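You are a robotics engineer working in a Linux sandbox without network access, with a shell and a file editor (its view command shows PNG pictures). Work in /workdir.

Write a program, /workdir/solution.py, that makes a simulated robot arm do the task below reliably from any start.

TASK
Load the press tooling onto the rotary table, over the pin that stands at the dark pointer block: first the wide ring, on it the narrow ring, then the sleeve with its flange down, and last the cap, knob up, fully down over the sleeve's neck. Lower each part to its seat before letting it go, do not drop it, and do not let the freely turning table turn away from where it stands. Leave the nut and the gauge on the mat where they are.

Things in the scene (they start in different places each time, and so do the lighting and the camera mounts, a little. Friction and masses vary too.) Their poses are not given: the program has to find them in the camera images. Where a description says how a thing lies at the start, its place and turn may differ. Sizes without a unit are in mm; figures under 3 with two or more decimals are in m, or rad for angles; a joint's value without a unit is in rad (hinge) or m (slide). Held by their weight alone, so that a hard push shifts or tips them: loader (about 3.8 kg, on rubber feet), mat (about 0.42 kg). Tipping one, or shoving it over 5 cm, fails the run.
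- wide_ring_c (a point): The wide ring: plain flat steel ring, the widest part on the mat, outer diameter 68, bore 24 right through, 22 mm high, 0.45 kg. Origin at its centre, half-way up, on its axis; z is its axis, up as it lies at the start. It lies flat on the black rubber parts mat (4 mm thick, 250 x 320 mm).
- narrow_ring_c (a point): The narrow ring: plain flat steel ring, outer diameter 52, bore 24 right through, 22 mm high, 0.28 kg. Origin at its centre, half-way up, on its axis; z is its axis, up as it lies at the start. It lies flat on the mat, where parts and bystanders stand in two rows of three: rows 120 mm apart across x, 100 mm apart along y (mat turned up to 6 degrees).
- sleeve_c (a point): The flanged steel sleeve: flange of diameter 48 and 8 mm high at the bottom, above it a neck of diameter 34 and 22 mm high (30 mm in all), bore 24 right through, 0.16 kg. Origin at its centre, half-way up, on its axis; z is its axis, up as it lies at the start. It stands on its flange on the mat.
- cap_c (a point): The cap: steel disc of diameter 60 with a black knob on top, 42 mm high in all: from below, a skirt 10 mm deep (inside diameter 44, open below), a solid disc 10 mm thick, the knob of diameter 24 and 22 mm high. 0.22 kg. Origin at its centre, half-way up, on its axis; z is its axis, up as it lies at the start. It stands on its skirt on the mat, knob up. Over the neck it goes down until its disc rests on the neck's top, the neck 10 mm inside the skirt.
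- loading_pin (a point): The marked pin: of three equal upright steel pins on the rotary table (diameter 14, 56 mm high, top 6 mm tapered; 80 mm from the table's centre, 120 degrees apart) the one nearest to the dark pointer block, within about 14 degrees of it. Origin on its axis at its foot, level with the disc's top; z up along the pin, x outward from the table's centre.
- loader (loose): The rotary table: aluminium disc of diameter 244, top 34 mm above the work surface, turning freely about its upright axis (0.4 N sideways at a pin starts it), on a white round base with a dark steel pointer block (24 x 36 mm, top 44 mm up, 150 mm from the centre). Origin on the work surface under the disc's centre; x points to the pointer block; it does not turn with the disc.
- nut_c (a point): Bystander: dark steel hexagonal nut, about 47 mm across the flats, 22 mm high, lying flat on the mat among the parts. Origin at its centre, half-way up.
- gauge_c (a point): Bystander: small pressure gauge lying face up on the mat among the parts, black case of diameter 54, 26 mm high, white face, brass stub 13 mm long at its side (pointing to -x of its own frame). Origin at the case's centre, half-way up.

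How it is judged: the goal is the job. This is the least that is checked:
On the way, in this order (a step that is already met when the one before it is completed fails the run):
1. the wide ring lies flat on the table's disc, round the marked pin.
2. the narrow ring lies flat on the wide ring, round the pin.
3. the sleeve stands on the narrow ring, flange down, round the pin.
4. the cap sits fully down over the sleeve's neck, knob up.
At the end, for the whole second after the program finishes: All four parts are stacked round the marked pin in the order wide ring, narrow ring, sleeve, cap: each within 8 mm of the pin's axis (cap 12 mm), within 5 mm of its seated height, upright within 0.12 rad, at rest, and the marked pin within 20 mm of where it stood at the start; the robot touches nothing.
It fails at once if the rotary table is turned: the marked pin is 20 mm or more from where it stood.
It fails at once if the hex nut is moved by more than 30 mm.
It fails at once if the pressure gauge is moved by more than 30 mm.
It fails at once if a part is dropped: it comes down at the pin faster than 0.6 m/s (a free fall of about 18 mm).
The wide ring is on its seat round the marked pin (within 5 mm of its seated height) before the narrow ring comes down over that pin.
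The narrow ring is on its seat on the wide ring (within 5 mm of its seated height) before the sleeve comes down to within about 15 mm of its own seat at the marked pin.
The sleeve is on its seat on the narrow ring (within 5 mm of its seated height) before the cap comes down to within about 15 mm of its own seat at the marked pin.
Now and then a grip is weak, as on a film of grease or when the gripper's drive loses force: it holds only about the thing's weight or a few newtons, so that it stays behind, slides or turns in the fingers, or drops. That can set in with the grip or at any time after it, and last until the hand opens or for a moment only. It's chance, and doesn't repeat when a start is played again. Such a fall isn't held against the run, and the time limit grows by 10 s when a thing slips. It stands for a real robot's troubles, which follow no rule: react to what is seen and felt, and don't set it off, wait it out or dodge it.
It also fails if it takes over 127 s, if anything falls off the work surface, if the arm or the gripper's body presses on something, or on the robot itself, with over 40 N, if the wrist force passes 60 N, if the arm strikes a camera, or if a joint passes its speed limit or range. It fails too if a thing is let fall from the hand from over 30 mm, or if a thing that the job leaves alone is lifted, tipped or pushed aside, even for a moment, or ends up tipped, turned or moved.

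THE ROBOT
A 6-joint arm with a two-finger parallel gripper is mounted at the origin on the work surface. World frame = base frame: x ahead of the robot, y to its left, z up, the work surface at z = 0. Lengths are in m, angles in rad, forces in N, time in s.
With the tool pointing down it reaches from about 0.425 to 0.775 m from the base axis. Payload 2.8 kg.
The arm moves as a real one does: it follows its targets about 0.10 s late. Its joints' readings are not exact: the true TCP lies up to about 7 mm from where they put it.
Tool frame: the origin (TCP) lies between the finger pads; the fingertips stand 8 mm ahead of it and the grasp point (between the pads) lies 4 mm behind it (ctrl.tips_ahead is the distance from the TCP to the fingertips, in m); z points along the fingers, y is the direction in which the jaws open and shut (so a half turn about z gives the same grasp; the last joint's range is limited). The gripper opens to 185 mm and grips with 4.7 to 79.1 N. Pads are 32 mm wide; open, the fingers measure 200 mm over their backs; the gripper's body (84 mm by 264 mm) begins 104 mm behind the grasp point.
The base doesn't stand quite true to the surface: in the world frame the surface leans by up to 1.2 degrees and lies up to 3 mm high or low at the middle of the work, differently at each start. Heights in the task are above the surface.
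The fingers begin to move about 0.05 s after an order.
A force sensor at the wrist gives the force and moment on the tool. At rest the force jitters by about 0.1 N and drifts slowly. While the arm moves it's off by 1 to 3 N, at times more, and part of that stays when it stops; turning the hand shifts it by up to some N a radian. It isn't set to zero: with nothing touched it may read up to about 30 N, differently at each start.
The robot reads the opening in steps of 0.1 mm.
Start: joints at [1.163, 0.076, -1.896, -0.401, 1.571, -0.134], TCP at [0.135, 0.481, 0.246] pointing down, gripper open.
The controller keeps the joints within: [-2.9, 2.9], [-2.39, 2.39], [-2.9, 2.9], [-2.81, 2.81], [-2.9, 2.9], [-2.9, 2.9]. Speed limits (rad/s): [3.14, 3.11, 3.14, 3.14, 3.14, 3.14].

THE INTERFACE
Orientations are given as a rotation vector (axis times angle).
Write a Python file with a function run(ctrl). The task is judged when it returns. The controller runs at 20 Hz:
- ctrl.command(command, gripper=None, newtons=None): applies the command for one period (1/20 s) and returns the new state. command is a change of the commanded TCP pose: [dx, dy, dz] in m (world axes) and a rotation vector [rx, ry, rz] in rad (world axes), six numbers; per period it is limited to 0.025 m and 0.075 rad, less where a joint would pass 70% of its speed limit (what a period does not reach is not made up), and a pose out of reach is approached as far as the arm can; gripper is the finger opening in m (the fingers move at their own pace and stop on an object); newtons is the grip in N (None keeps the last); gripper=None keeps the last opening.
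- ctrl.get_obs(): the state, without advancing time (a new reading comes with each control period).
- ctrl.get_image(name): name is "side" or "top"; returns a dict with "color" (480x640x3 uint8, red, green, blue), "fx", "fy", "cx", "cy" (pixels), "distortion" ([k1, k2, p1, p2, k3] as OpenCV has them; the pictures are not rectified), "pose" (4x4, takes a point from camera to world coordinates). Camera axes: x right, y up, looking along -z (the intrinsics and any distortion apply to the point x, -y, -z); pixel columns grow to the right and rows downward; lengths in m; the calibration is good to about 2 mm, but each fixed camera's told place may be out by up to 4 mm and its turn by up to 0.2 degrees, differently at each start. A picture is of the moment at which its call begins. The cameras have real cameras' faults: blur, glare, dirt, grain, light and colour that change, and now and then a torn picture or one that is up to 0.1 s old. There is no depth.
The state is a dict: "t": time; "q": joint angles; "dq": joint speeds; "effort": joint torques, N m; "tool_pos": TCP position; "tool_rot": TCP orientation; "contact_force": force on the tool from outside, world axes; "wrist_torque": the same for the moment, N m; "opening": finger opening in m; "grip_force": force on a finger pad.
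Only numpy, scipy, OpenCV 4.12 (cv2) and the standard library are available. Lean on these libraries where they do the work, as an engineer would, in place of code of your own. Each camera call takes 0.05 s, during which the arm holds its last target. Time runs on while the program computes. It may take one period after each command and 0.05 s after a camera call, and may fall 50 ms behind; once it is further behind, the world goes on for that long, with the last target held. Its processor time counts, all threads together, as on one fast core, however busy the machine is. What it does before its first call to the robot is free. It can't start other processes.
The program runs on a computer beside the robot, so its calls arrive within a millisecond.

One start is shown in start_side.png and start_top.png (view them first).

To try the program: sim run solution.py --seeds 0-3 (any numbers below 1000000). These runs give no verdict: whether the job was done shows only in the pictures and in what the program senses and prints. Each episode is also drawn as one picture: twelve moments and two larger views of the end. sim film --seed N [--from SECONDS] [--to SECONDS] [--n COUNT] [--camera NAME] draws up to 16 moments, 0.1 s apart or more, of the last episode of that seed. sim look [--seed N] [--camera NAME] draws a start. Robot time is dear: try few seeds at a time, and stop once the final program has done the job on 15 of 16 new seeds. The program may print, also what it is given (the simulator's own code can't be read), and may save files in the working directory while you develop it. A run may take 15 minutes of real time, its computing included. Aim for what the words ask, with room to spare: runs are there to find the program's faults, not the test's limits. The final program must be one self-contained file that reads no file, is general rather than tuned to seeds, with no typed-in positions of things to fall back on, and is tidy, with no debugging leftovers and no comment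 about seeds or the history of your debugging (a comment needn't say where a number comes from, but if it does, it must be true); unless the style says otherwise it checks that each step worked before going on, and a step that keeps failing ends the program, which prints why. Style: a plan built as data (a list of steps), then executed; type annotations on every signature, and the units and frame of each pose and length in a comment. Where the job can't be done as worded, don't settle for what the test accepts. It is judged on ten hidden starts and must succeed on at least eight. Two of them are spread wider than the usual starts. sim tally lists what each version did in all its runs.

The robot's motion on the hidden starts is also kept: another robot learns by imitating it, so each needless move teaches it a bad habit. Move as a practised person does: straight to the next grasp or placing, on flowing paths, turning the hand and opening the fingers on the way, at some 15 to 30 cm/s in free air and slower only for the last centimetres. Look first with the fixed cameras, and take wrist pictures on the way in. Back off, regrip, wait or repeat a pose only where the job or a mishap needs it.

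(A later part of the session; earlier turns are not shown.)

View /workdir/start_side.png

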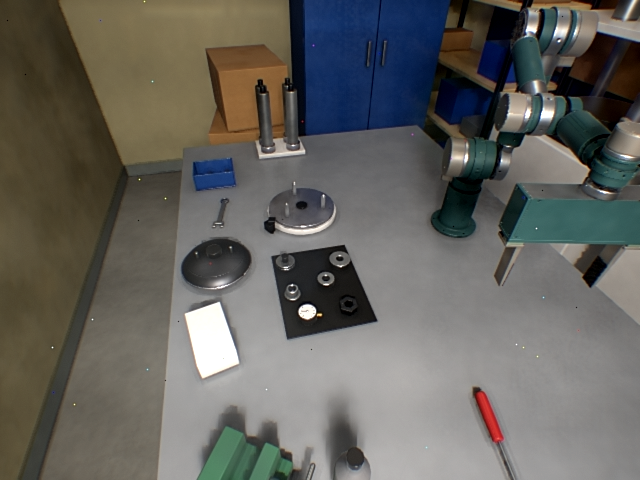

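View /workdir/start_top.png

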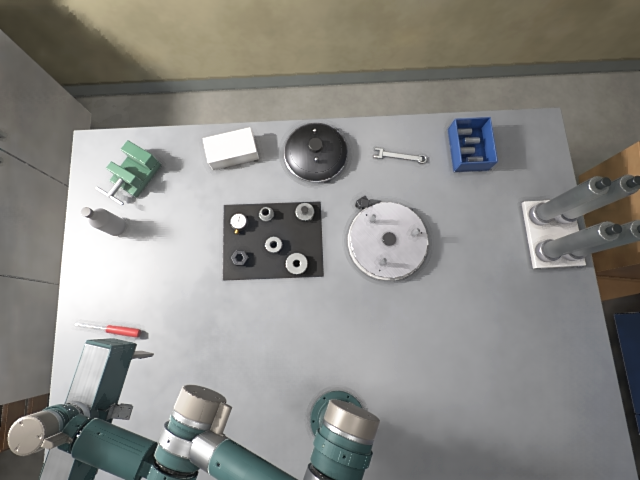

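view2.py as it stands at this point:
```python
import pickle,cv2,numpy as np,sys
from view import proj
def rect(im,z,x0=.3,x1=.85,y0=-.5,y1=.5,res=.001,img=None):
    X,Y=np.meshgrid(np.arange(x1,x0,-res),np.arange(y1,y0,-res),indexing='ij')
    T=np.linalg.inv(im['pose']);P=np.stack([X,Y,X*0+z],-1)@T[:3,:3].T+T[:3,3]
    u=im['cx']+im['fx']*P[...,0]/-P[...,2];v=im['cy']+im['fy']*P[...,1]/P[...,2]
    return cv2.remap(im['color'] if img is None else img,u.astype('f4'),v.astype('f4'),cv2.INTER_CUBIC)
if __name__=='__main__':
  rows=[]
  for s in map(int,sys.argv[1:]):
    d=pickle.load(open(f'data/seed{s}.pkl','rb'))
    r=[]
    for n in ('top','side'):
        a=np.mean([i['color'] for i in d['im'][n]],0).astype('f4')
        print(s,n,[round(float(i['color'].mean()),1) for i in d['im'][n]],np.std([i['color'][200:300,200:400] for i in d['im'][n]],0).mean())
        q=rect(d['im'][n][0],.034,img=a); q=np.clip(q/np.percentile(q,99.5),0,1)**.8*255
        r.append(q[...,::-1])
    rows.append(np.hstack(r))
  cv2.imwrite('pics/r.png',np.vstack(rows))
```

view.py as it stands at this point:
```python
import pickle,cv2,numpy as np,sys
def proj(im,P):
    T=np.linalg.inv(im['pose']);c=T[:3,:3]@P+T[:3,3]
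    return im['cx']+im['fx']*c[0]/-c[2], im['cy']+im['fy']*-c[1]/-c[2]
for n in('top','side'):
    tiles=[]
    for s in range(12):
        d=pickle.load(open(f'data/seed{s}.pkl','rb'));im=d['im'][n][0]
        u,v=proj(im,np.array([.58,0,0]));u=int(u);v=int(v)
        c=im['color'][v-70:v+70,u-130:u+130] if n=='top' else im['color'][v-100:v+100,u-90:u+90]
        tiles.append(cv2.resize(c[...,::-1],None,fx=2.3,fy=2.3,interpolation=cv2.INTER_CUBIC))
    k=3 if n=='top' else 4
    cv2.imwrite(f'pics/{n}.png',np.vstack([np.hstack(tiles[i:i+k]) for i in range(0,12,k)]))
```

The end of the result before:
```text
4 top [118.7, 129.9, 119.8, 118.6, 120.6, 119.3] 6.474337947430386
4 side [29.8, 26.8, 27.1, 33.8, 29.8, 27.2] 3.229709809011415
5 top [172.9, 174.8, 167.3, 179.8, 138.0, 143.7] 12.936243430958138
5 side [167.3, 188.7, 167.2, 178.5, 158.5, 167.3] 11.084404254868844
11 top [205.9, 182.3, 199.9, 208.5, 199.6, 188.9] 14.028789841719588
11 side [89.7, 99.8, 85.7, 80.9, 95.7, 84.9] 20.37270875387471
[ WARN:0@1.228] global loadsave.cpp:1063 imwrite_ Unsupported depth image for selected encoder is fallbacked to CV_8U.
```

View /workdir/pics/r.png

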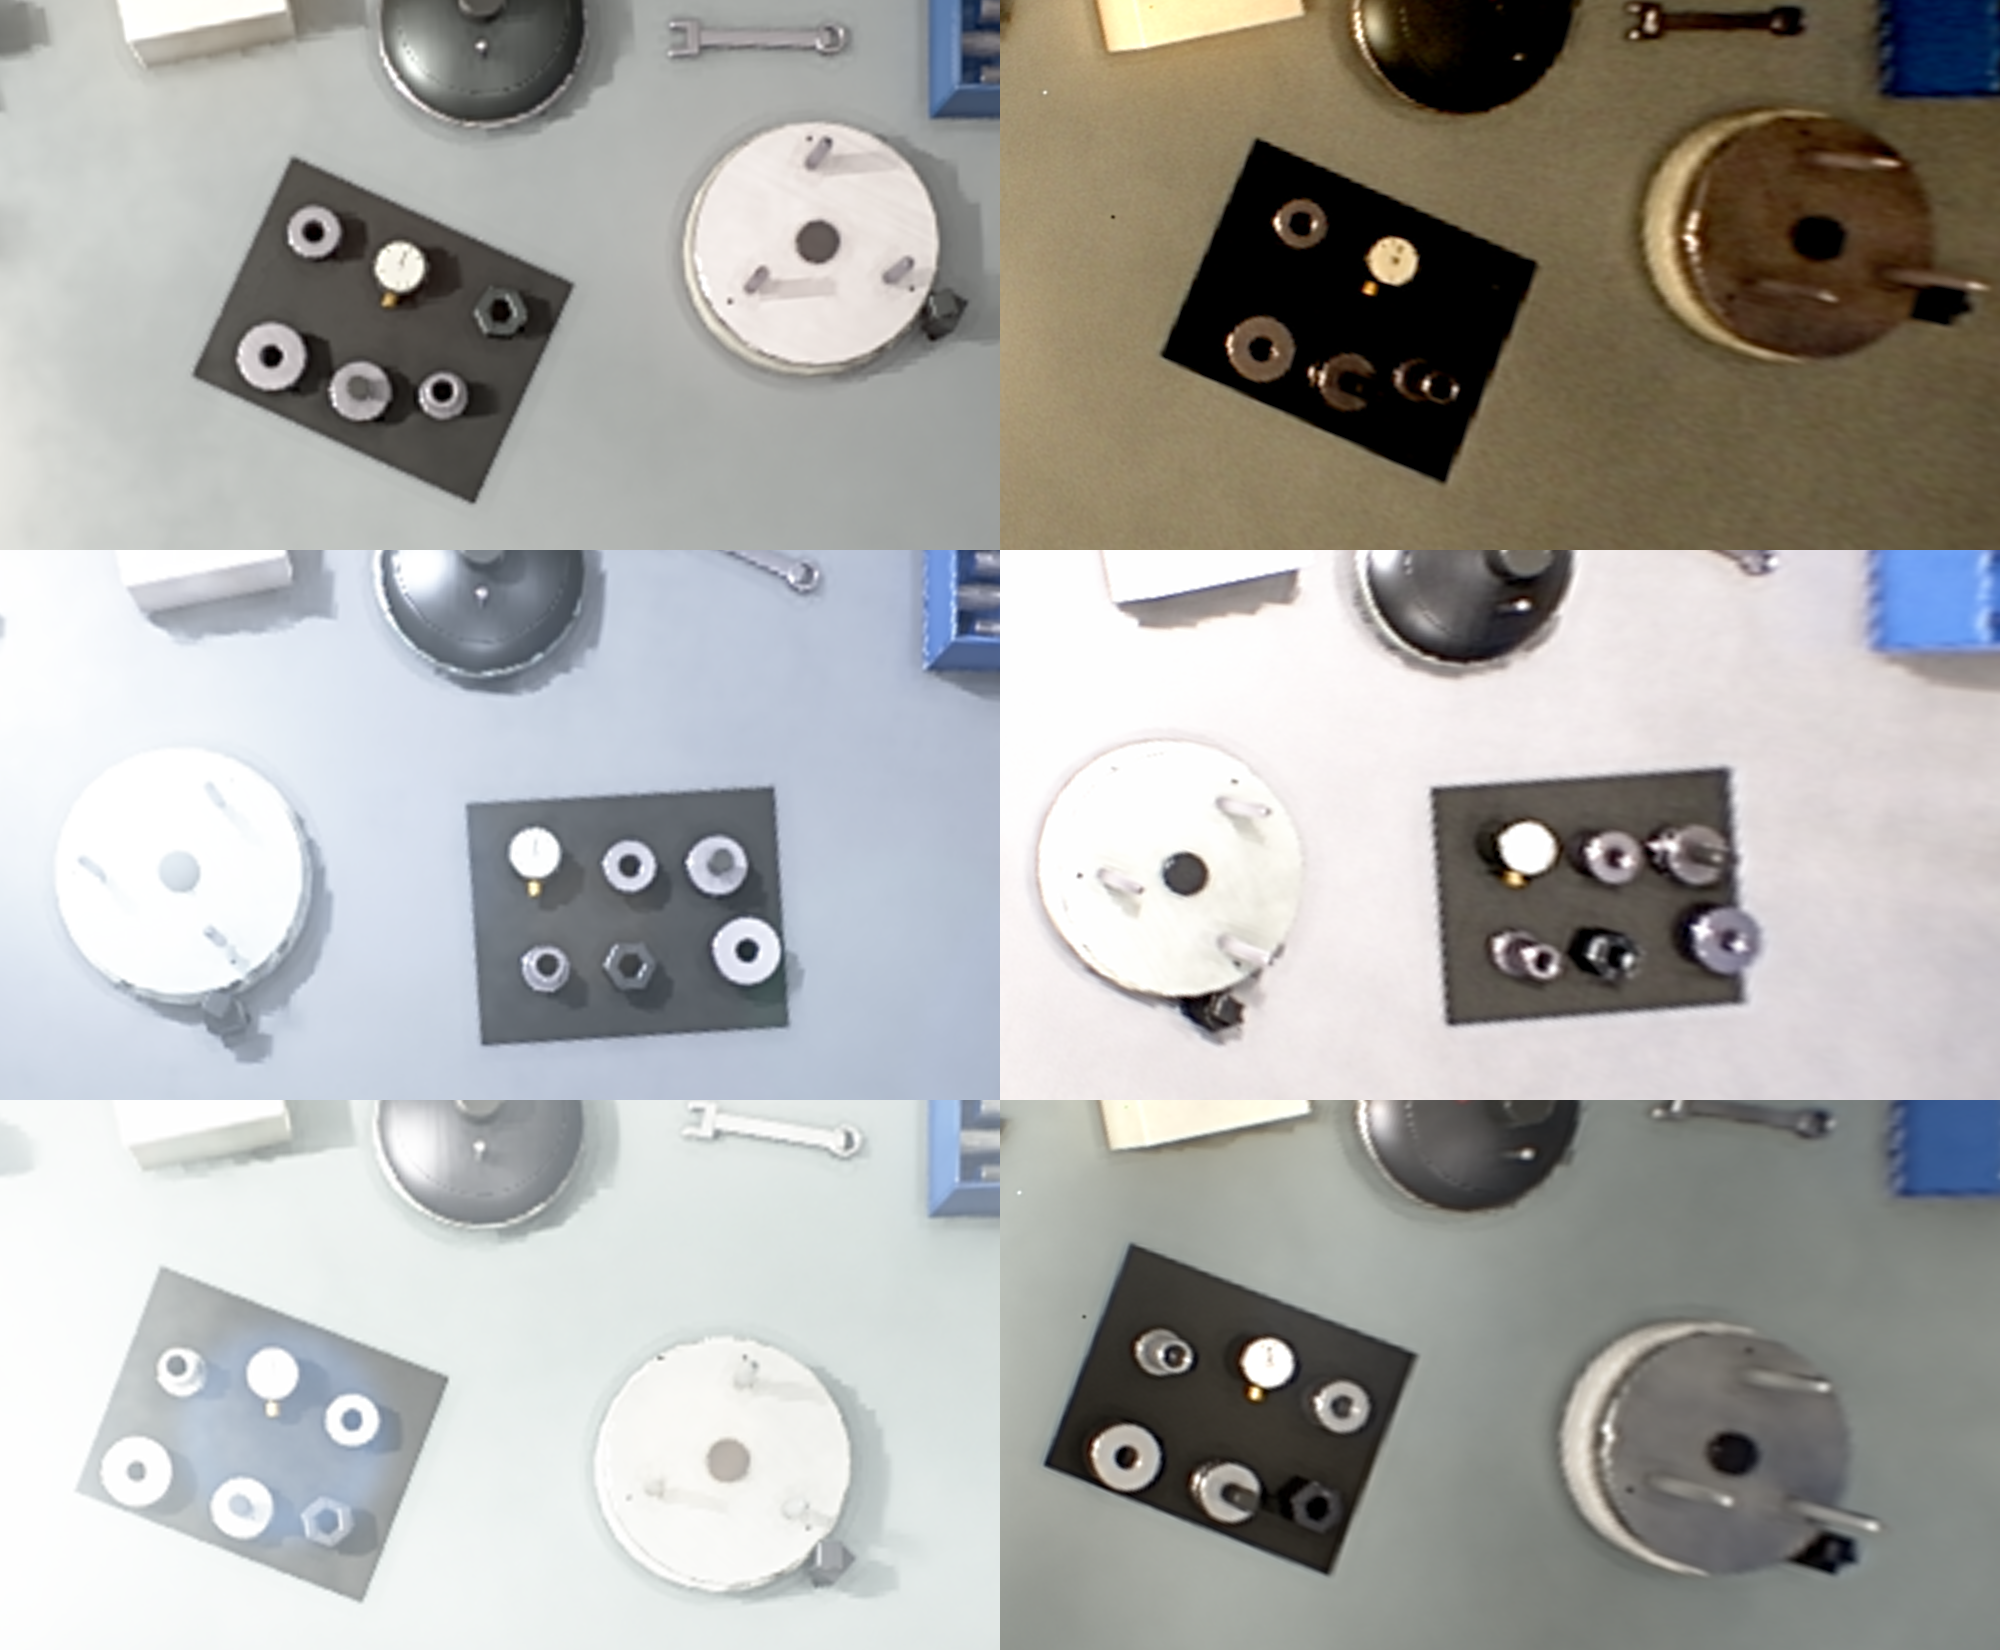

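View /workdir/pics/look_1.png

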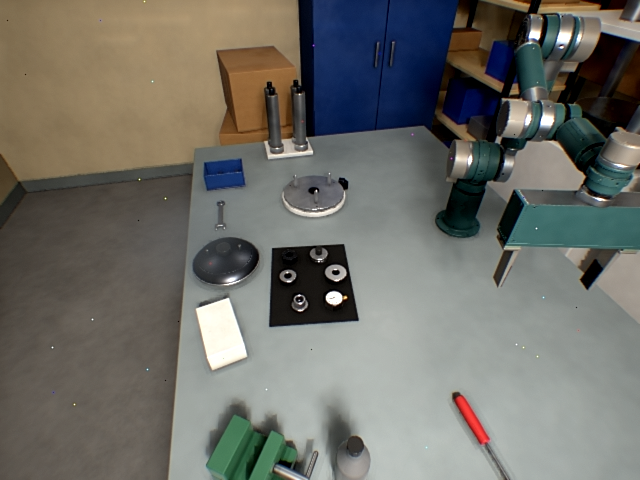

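```bash
cd /workdir; cat > v3.py <<'E'
import pickle,cv2,numpy as np,sys
from view2 import rect
d=pickle.load(open(f'data/seed7.pkl','rb'))
r=[]
for n in ('top','side'):
    a=np.mean([i['color'] for i in d['im'][n]],0).astype('f4')
    q=rect(d['im'][n][0],.03,.38,.78,-.4,.4,.0004,img=a); q=np.clip(q/np.percentile(q,99.5),0,1)**.7*255
    r.append(q[...,::-1].astype('u1'))
cv2.imwrite('pics/r.png',np.vstack(r))
for s in range(12):
    d=pickle.load(open(f'data/seed{s}.pkl','rb'))
    for n in ('top','side'):
        g=[cv2.cvtColor(i['color'],cv2.COLOR_RGB2GRAY).astype('f4') for i in d['im'][n]]
        m=np.median(g,0); w=cv2.createHanningWindow((256,192),cv2.CV_32F)
        print(s,n,d['im'][n][0]['pose'][:3,3].round(3),d['im'][n][0]['distortion'].any(),[tuple(np.round(cv2.phaseCorrelate(m[150:342,200:456].copy(),x[150:342,200:456].copy(),w)[0],1).tolist()) for x in g])
E
python3 v3.py
```

View /workdir/pics/r.png

```text
0 top [0.258 0.01  1.171] False [(-0.0, 0.0), (0.0, 0.0), (-0.0, -0.0), (0.0, -0.0), (-0.0, -0.0), (-0.0, 0.0)]
0 side [0.734 0.856 0.798] False [(-0.0, 0.0), (0.1, 0.0), (-0.0, -0.0), (0.1, 0.0), (0.0, -0.0), (-0.0, -0.0)]
1 top [0.263 0.034 1.195] False [(-0.0, 0.0), (-0.0, -0.0), (0.0, 0.0), (0.0, 0.0), (-0.0, -0.0), (0.0, -0.0)]
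1 side [0.747 0.88  0.796] False [(-0.0, 0.0), (0.0, -0.0), (-0.0, 0.0), (0.0, -0.0), (-0.0, -0.0), (-0.0, -0.0)]
2 top [0.248 0.034 1.193] False [(-0.0, -0.0), (0.0, 0.0), (-0.0, 0.0), (0.0, 0.0), (-0.0, -0.0), (-0.0, 0.0)]
2 side [0.726 0.871 0.834] False [(-0.0, 0.0), (-0.0, 0.0), (-0.0, -0.0), (0.0, 0.0), (-0.0, -0.0), (0.0, 0.0)]
3 top [0.242 0.027 1.188] False [(0.0, 0.0), (-0.0, 0.0), (0.0, -0.0), (0.0, -0.0), (-0.0, 0.0), (-0.0, 0.0)]
3 side [0.698 0.882 0.793] False [(-0.0, -0.0), (0.0, -0.0), (0.0, -0.0), (-0.0, 0.0), (0.0, -0.0), (0.0, 0.0)]
4 top [0.257 0.024 1.201] False [(0.0, 0.0), (-0.0, 0.0), (0.0, 0.0), (-0.0, -0.0), (0.0, 0.0), (0.0, -0.0)]
4 side [0.759 0.856 0.812] False [(0.0, 0.0), (0.0, -0.0), (-0.0, 0.0), (-0.0, 0.0), (0.0, -0.0), (0.0, 0.0)]
5 top [0.252 0.025 1.182] False [(0.0, -0.0), (-0.0, 0.0), (-0.0, 0.0), (-0.0, -0.0), (0.0, 0.0), (0.0, 0.0)]
5 side [0.718 0.862 0.819] False [(-0.0, -0.0), (0.0, 0.0), (0.0, 0.0), (0.0, 0.0), (-0.0, -0.0), (-0.0, -0.0)]
6 top [0.297 0.015 1.189] False [(-0.0, 0.0), (-0.0, 0.0), (-0.0, -0.0), (-0.0, -0.0), (0.0, 0.0), (0.0, 0.0)]
6 side [0.746 0.861 0.8  ] False [(0.0, -0.0), (0.0, 0.0), (-0.0, -0.0), (-0.0, 0.0), (-0.0, -0.0), (0.0, -0.0)]
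7 top [0.229 0.005 1.173] False [(0.0, -0.0), (0.0, -0.0), (-0.0, -0.0), (0.0, -0.0), (0.0, 0.0), (0.0, 0.0)]
7 side [0.708 0.846 0.823] False [(-0.0, -0.0), (0.0, -0.0), (0.0, -0.0), (0.0, 0.0), (0.0, 0.0), (0.0, 0.0)]
8 top [0.282 0.045 1.186] False [(0.0, 0.0), (-0.0, -0.0), (-0.0, 0.0), (-0.0, -0.0), (0.0, -0.0), (-0.0, -0.0)]
8 side [0.755 0.869 0.82 ] False [(-0.0, -0.0), (-0.0, 0.0), (-0.0, 0.0), (0.0, 0.0), (0.0, -0.0), (-0.0, -0.0)]
9 top [0.267 0.04  1.197] False [(-0.0, 0.0), (0.0, 0.0), (0.0, -0.1), (-0.0, -0.0), (0.0, 0.0), (-0.0, 0.0)]
9 side [0.758 0.886 0.8  ] False [(-0.0, -0.0), (-0.0, 0.0), (0.0, 0.0), (0.0, -0.0), (-0.0, -0.0), (-0.0, 0.0)]
10 top [0.295 0.016 1.205] False [(-0.0, -0.0), (0.0, 0.0), (-0.0, 0.0), (-0.0, 0.0), (0.0, -0.0), (0.0, -0.0)]
10 side [0.762 0.876 0.829] False [(0.0, -0.0), (0.0, 0.0), (0.0, 0.0), (0.0, 0.0), (0.0, 0.0), (0.0, -0.0)]
11 top [0.24  0.033 1.196] False [(0.0, -0.0), (0.0, 0.0), (-0.0, -0.0), (0.1, 0.0), (-0.0, 0.0), (-0.0, -0.0)]
11 side [0.734 0.868 0.821] False [(-0.0, -0.0), (0.0, 0.0), (-0.0, -0.0), (0.0, 0.0), (-0.0, -0.0), (-0.0, -0.0)]
```

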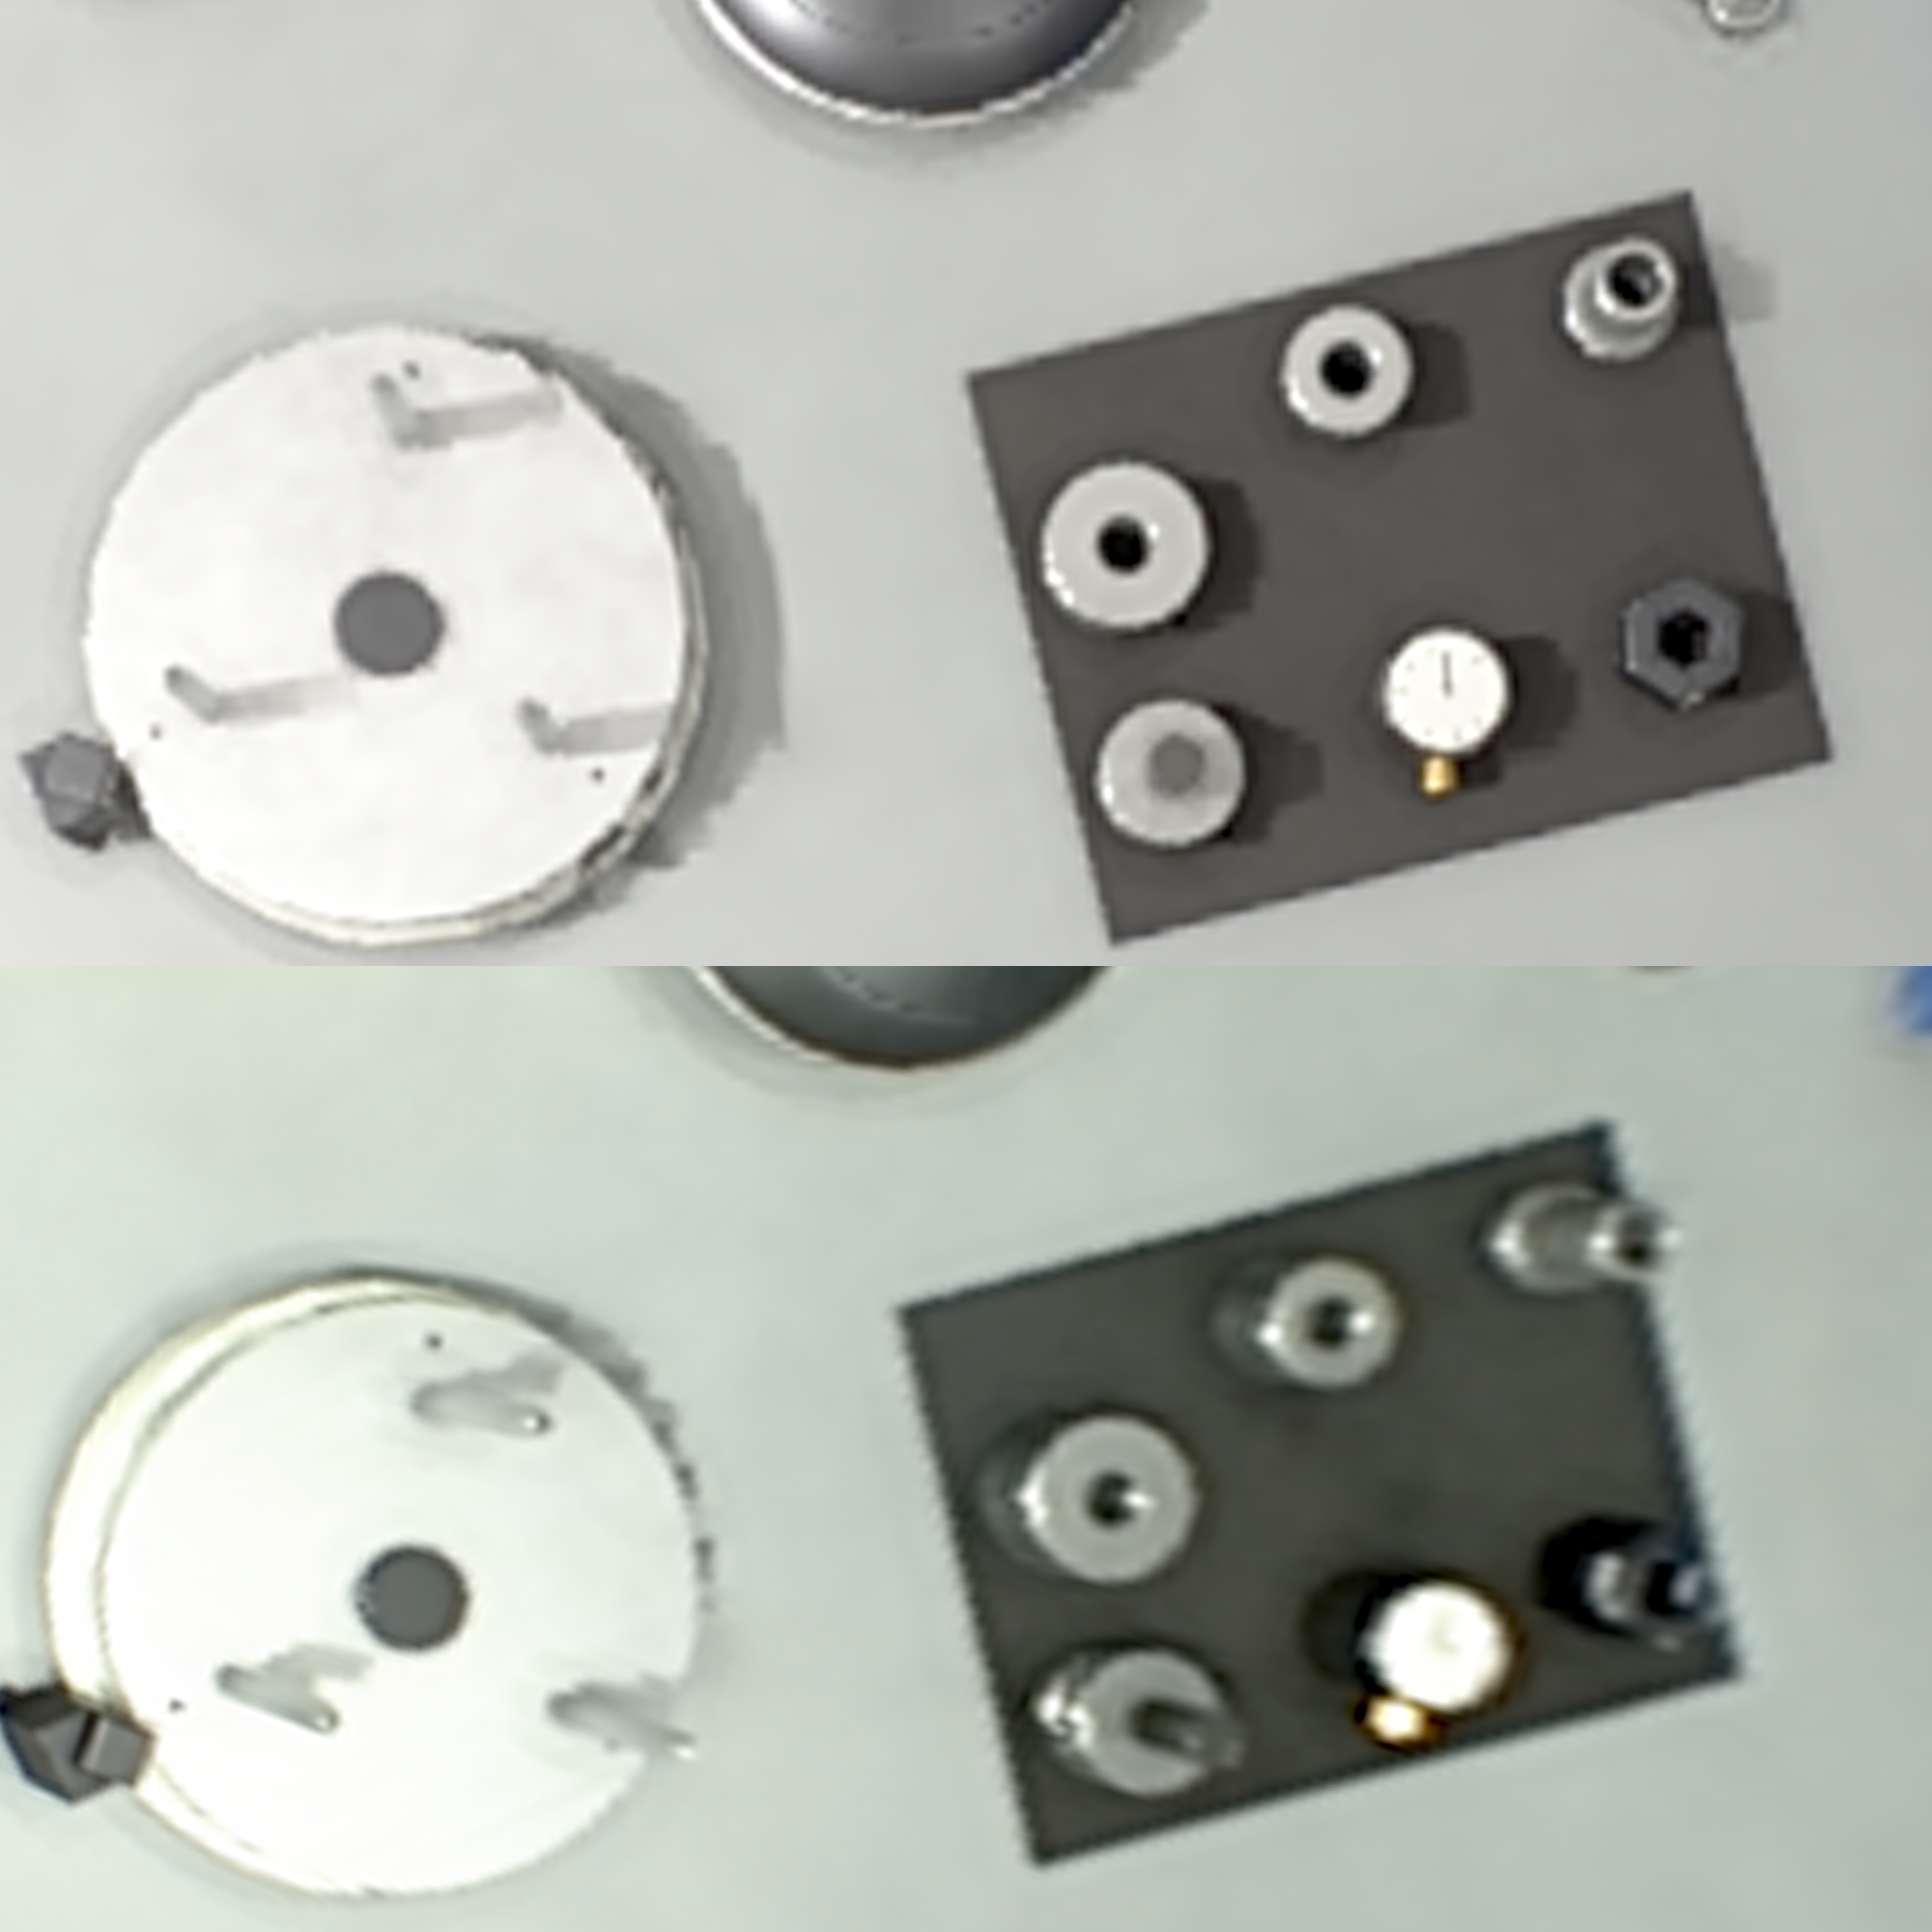

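```bash
cd /workdir; cat > ex1.py <<'E'
import numpy as np, pickle
from scipy.spatial.transform import Rotation as R
def run(ctrl):
    o=ctrl.get_obs(); P=o['tool_pos'].copy(); Q=R.from_rotvec(o['tool_rot']); log=[];shots=[]
    def step(d,g=None,n=None):
        o=ctrl.command(d,g,n); log.append(dict(o,cmd=P.copy())); return o
    def go(p,yaw,g=None,v=.2):
        nonlocal P,Q
        Q1=R.from_euler('z',yaw,degrees=True)*R.from_euler('x',np.pi); dr=(Q1*Q.inv()).as_rotvec(); dp=np.array(p)-P
        n=int(max(np.linalg.norm(dp)/v,np.linalg.norm(dr)/.7,.4)*20*1.3); s=np.diff((1-np.cos(np.linspace(0,np.pi,n+1)))/2)
        for k in s:
            P=P+dp*k; step(np.r_[dp*k,dr*k],g)
        Q=Q1
    def wait(n,g=None,N=None):
        for _ in range(n): step(np.zeros(6),g,N)
    def shot(name):
        wait(6); shots.append((name,ctrl.get_obs(),{n:[ctrl.get_image(n) for _ in range(3)] for n in('top','side')}))
        print(name,P.round(4),ctrl.get_obs()['tool_pos'].round(4),ctrl.get_obs()['contact_force'].round(1),ctrl.get_obs()['opening'])
    shot('start')
    go([.45,.25,.2],90,.1); shot('way')
    go([.554,-.065,.09],90,.1); shot('pre')
    go([.554,-.065,.018],90,.1,.06); shot('low')
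    wait(15,.0,40); shot('grip')
    go([.554,-.065,.13],90); shot('lift')
    for y in (90,45,0,135):
        go([.487,.311,.125],y); shot('pin%d'%y)
    for y in (135,90,45,0):
        go([.6,-.3,.125],y); shot('far%d'%y)
    go([.554,-.065,.13],90); go([.554,-.065,.019],90,None,.08); wait(15,.1); go([.554,-.065,.13],90)
    pickle.dump((log,shots),open('data/ex1.pkl','wb'))
E
sim run ex1.py --seeds 7
cat > v4.py <<'E'
import pickle,cv2,numpy as np
from view import proj
log,shots=pickle.load(open('data/ex1.pkl','rb'))
for n in('top','side'):
  T=[]
  for name,o,ims in shots[1:13]:
    im=ims[n][0];u,v=map(int,proj(im,o['tool_pos']+[0,0,.07]))
    a=np.mean([i['color'] for i in ims[n]],0).astype('u1');a=cv2.copyMakeBorder(a,100,100,100,100,0)
    c=cv2.resize(a[v+20:v+180,u+20:u+180,::-1],None,fx=3,fy=3,interpolation=cv2.INTER_CUBIC);cv2.putText(c,name,(5,20),0,.7,(0,0,255),2);T.append(c)
  cv2.imwrite(f'pics/{n}.png',np.vstack([np.hstack(T[i:i+4]) for i in (0,4,8)]))
E
python3 v4.py
```

View /workdir/pics/top.png

View /workdir/pics/side.png

```text
seed 7: stopped at 40.40 s: the program stopped with an error, or used up its computing time (40.4 s)
  peaks (forces smoothed over 0.04 s; joint_speed as a share of its limit): {'wrist_N': 5.64, 'joint_speed': 0.27}
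  printed:
    Traceback (most recent call last):
      File "/workdir/ex1.py", line 30, in run
        pickle.dump((log,shots),open('data/ex1.pkl','wb'))
        ~~~~~~~~~~~^^^^^^^^^^^^^^^^^^^^^^^^^^^^^^^^^^^^^^^
    OSError: [Errno 27] File too large
    start [0.135  0.4809 0.2457] [0.135  0.4809 0.2457] [  3.7 -12.4   1.4] 0.184576
    way [0.45 0.25 0.2 ] [0.4502 0.2504 0.2008] [  2.8 -11.9   1.2] 0.099968
    pre [ 0.554 -0.065  0.09 ] [ 0.5541 -0.0644  0.0907] [  3.  -11.5   1.6] 0.099968
    low [ 0.554 -0.065  0.018] [ 0.5543 -0.0645  0.0188] [  3.1 -12.1   1.3] 0.099968
    grip [ 0.554 -0.065  0.018] [ 0.5542 -0.0647  0.0188] [  3.5 -11.1   1.7] 0.06758399999999999
    lift [ 0.554 -0.065  0.13 ] [ 0.5538 -0.0646  0.1298] [  3.5 -11.9  -2.3] 0.06758399999999999
    pin90 [0.487 0.311 0.125] [0.4871 0.3113 0.1257] [  3.2 -11.9  -2.5] 0.06758399999999999
    pin45 [0.487 0.311 0.125] [0.4873 0.3115 0.1259] [  3.9 -14.   -2.3] 0.06758399999999999
    pin0 [0.487 0.311 0.125] [0.4875 0.3117 0.126 ] [  2.9 -16.3  -2. ] 0.06758399999999999
    pin135 [0.487 0.311 0.125] [0.4871 0.3114 0.1256] [  0.7 -10.8  -2.6] 0.06758399999999999
    far135 [ 0.6   -0.3    0.125] [ 0.6029 -0.2948  0.1257] [  1.  -10.9  -2.1] 0.06758399999999999
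    far90 [ 0.6   -0.3    0.125] [ 0.6029 -0.2954  0.1258] [  2.9 -11.5  -2.1] 0.06758399999999999
    far45 [ 0.6   -0.3    0.125] [ 0.6031 -0.2952  0.1259] [  4.  -14.   -1.9] 0.06758399999999999
    far0 [ 0.6   -0.3    0.125] [ 0.6028 -0.2949  0.125 ] [  3.1 -16.4  -2. ] 0.06758399999999999
seed 7 drawn, picture: /workdir/pics/film_13_7.png
1 run
Traceback (most recent call last):
  File "/workdir/v4.py", line 3, in <module>
    log,shots=pickle.load(open('data/ex1.pkl','rb'))
              ~~~~~~~~~~~^^^^^^^^^^^^^^^^^^^^^^^^^^^
_pickle.UnpicklingError: pickle data was truncated
```

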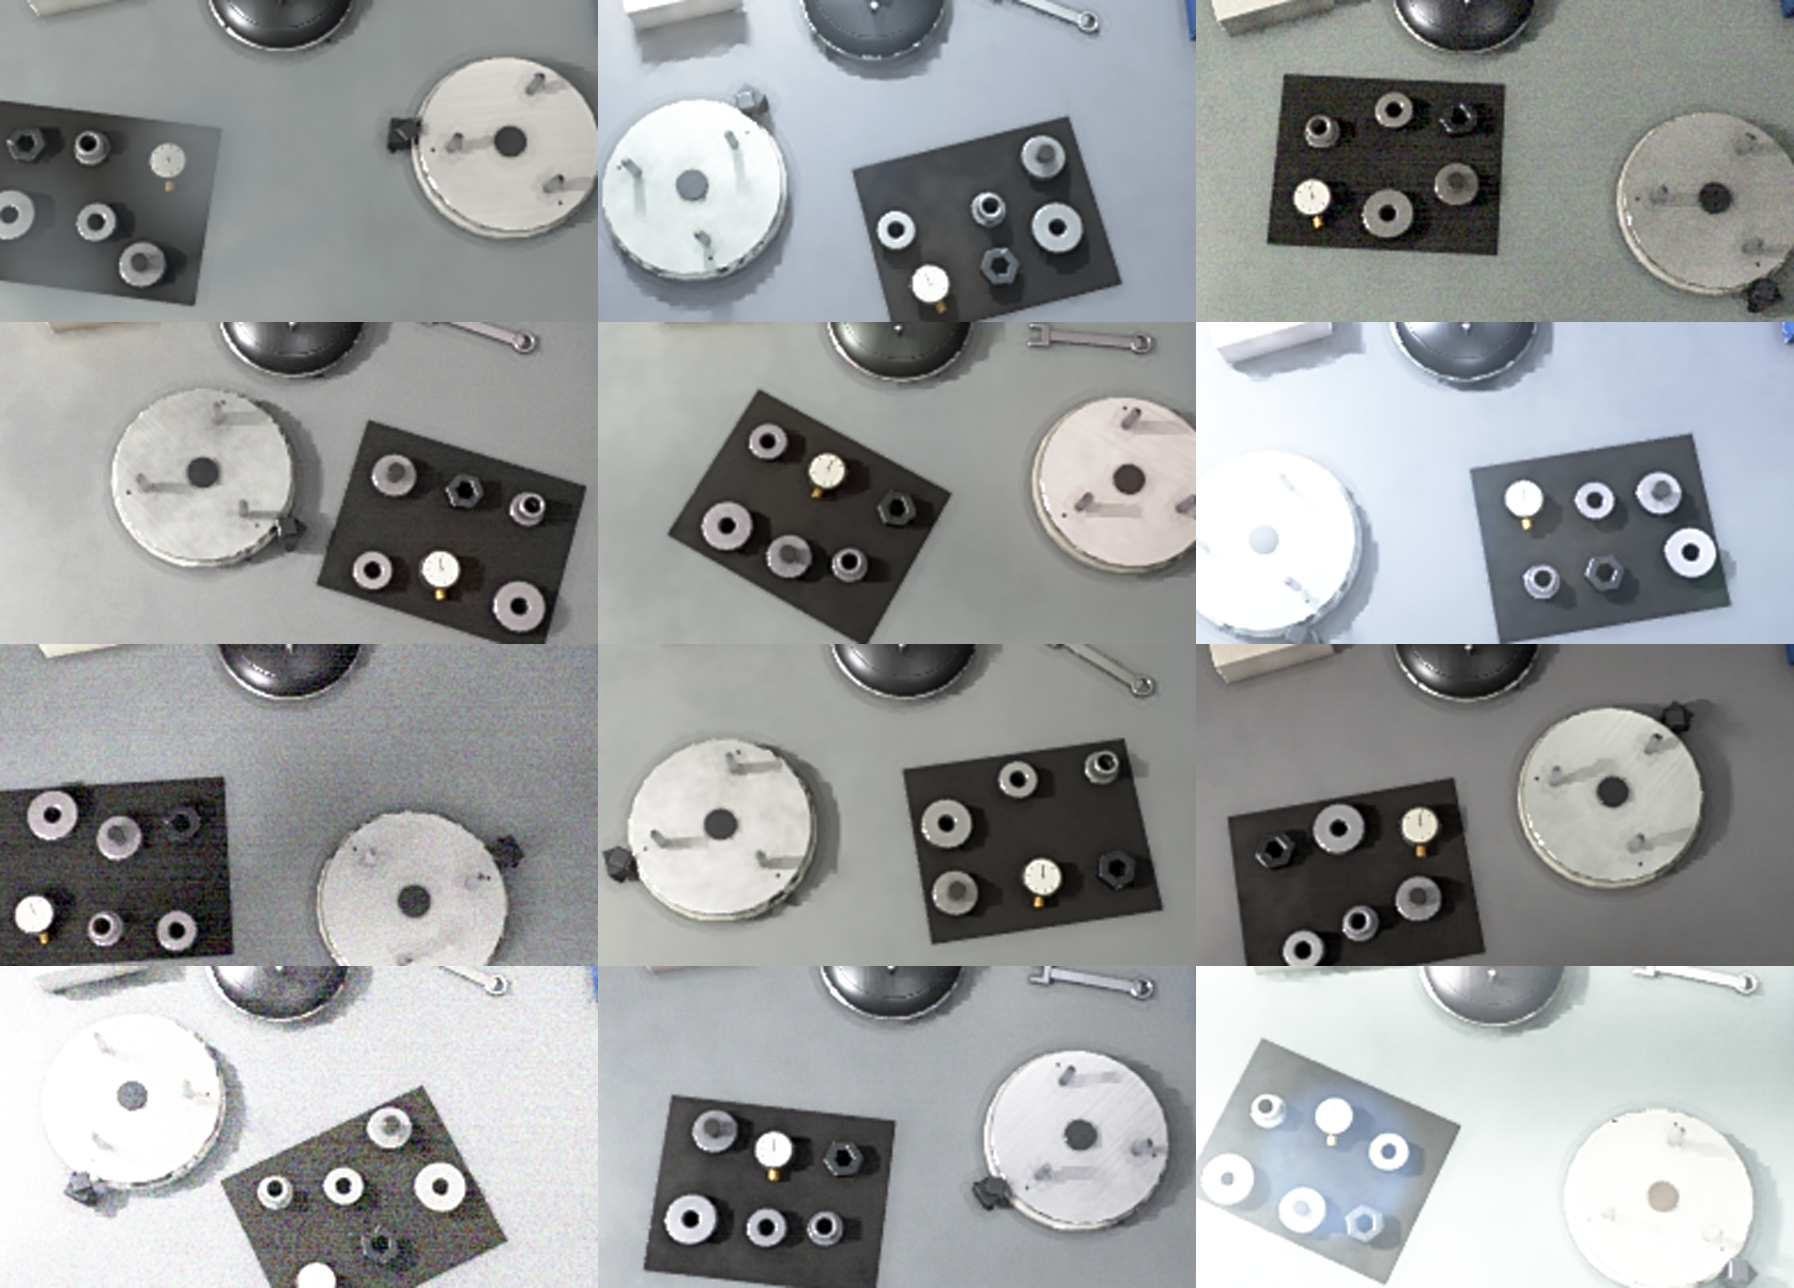

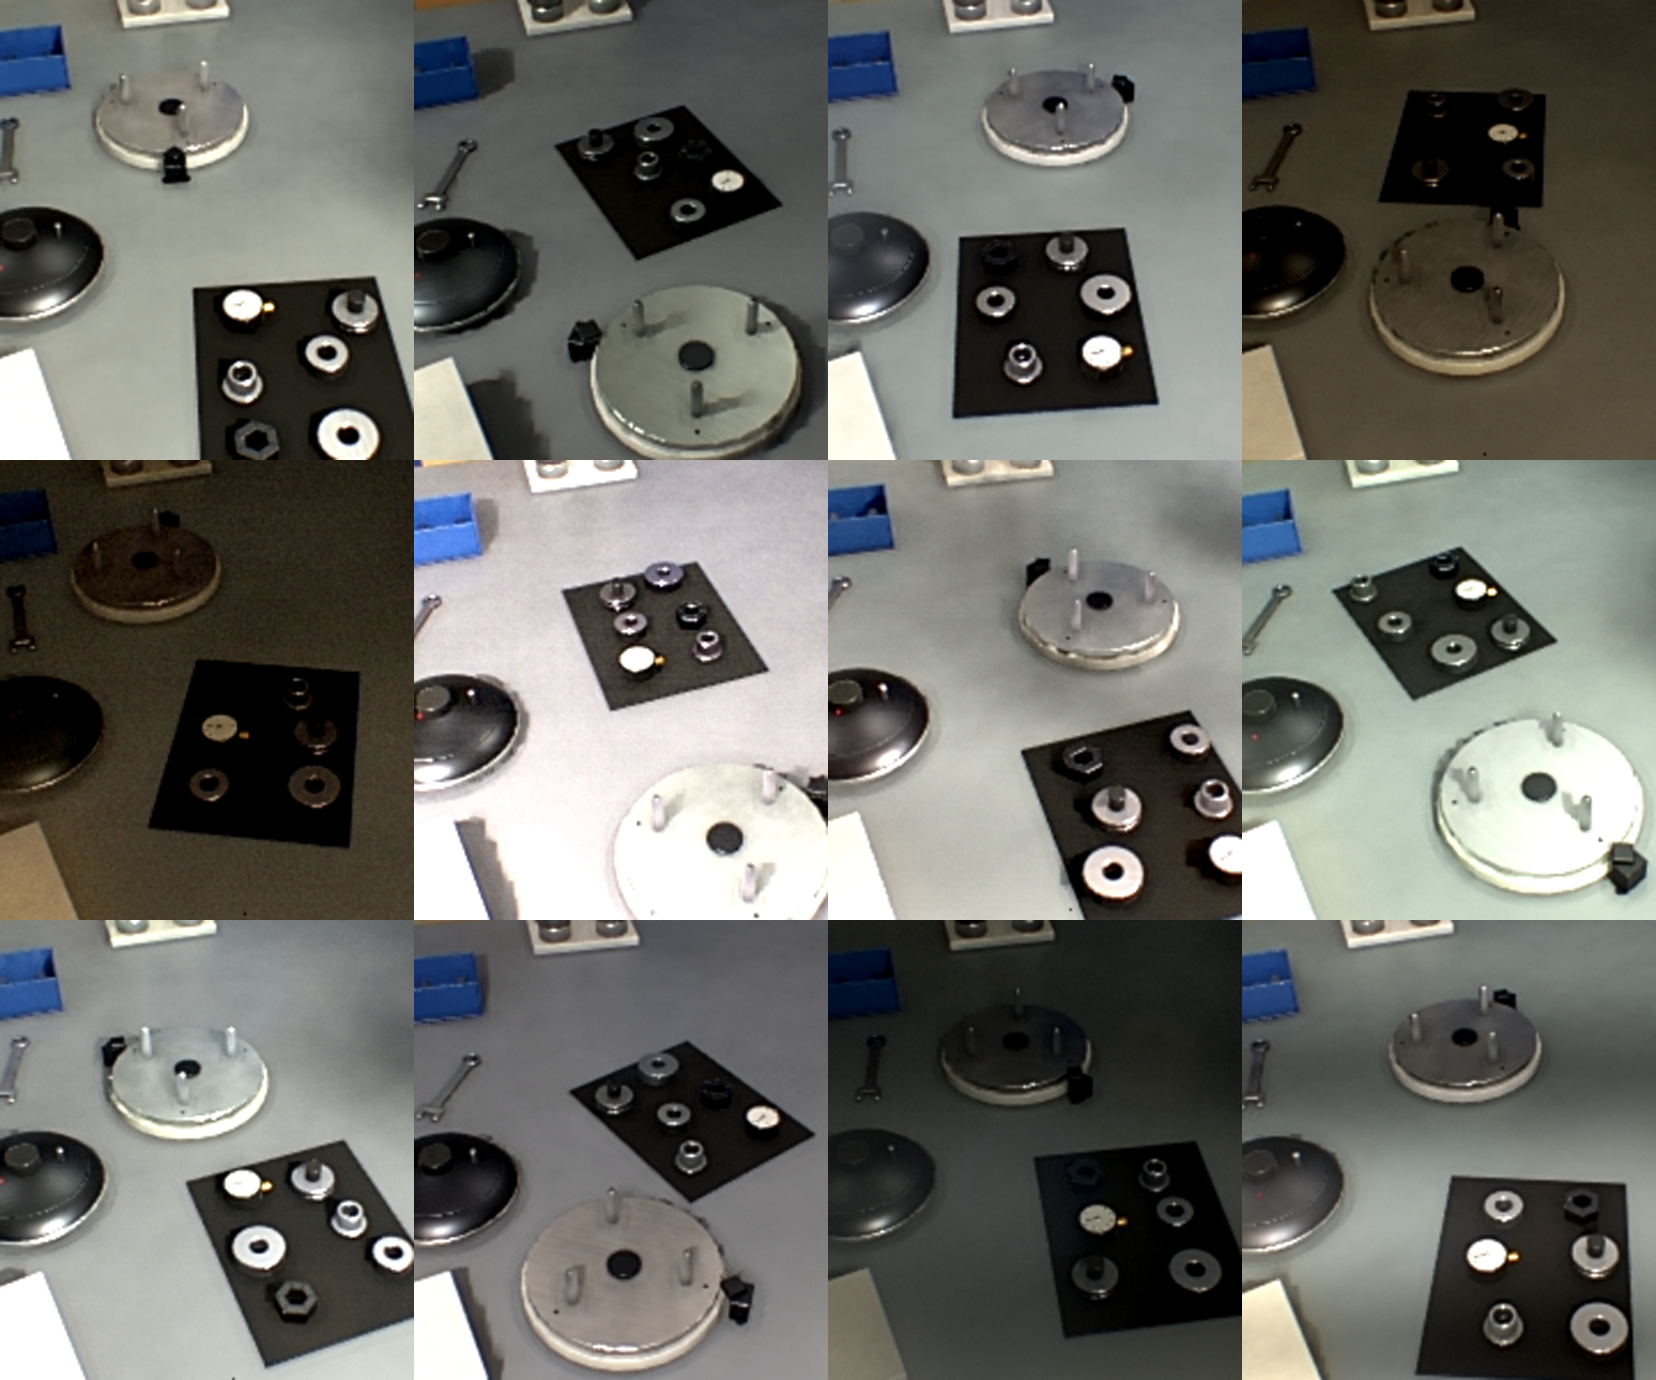

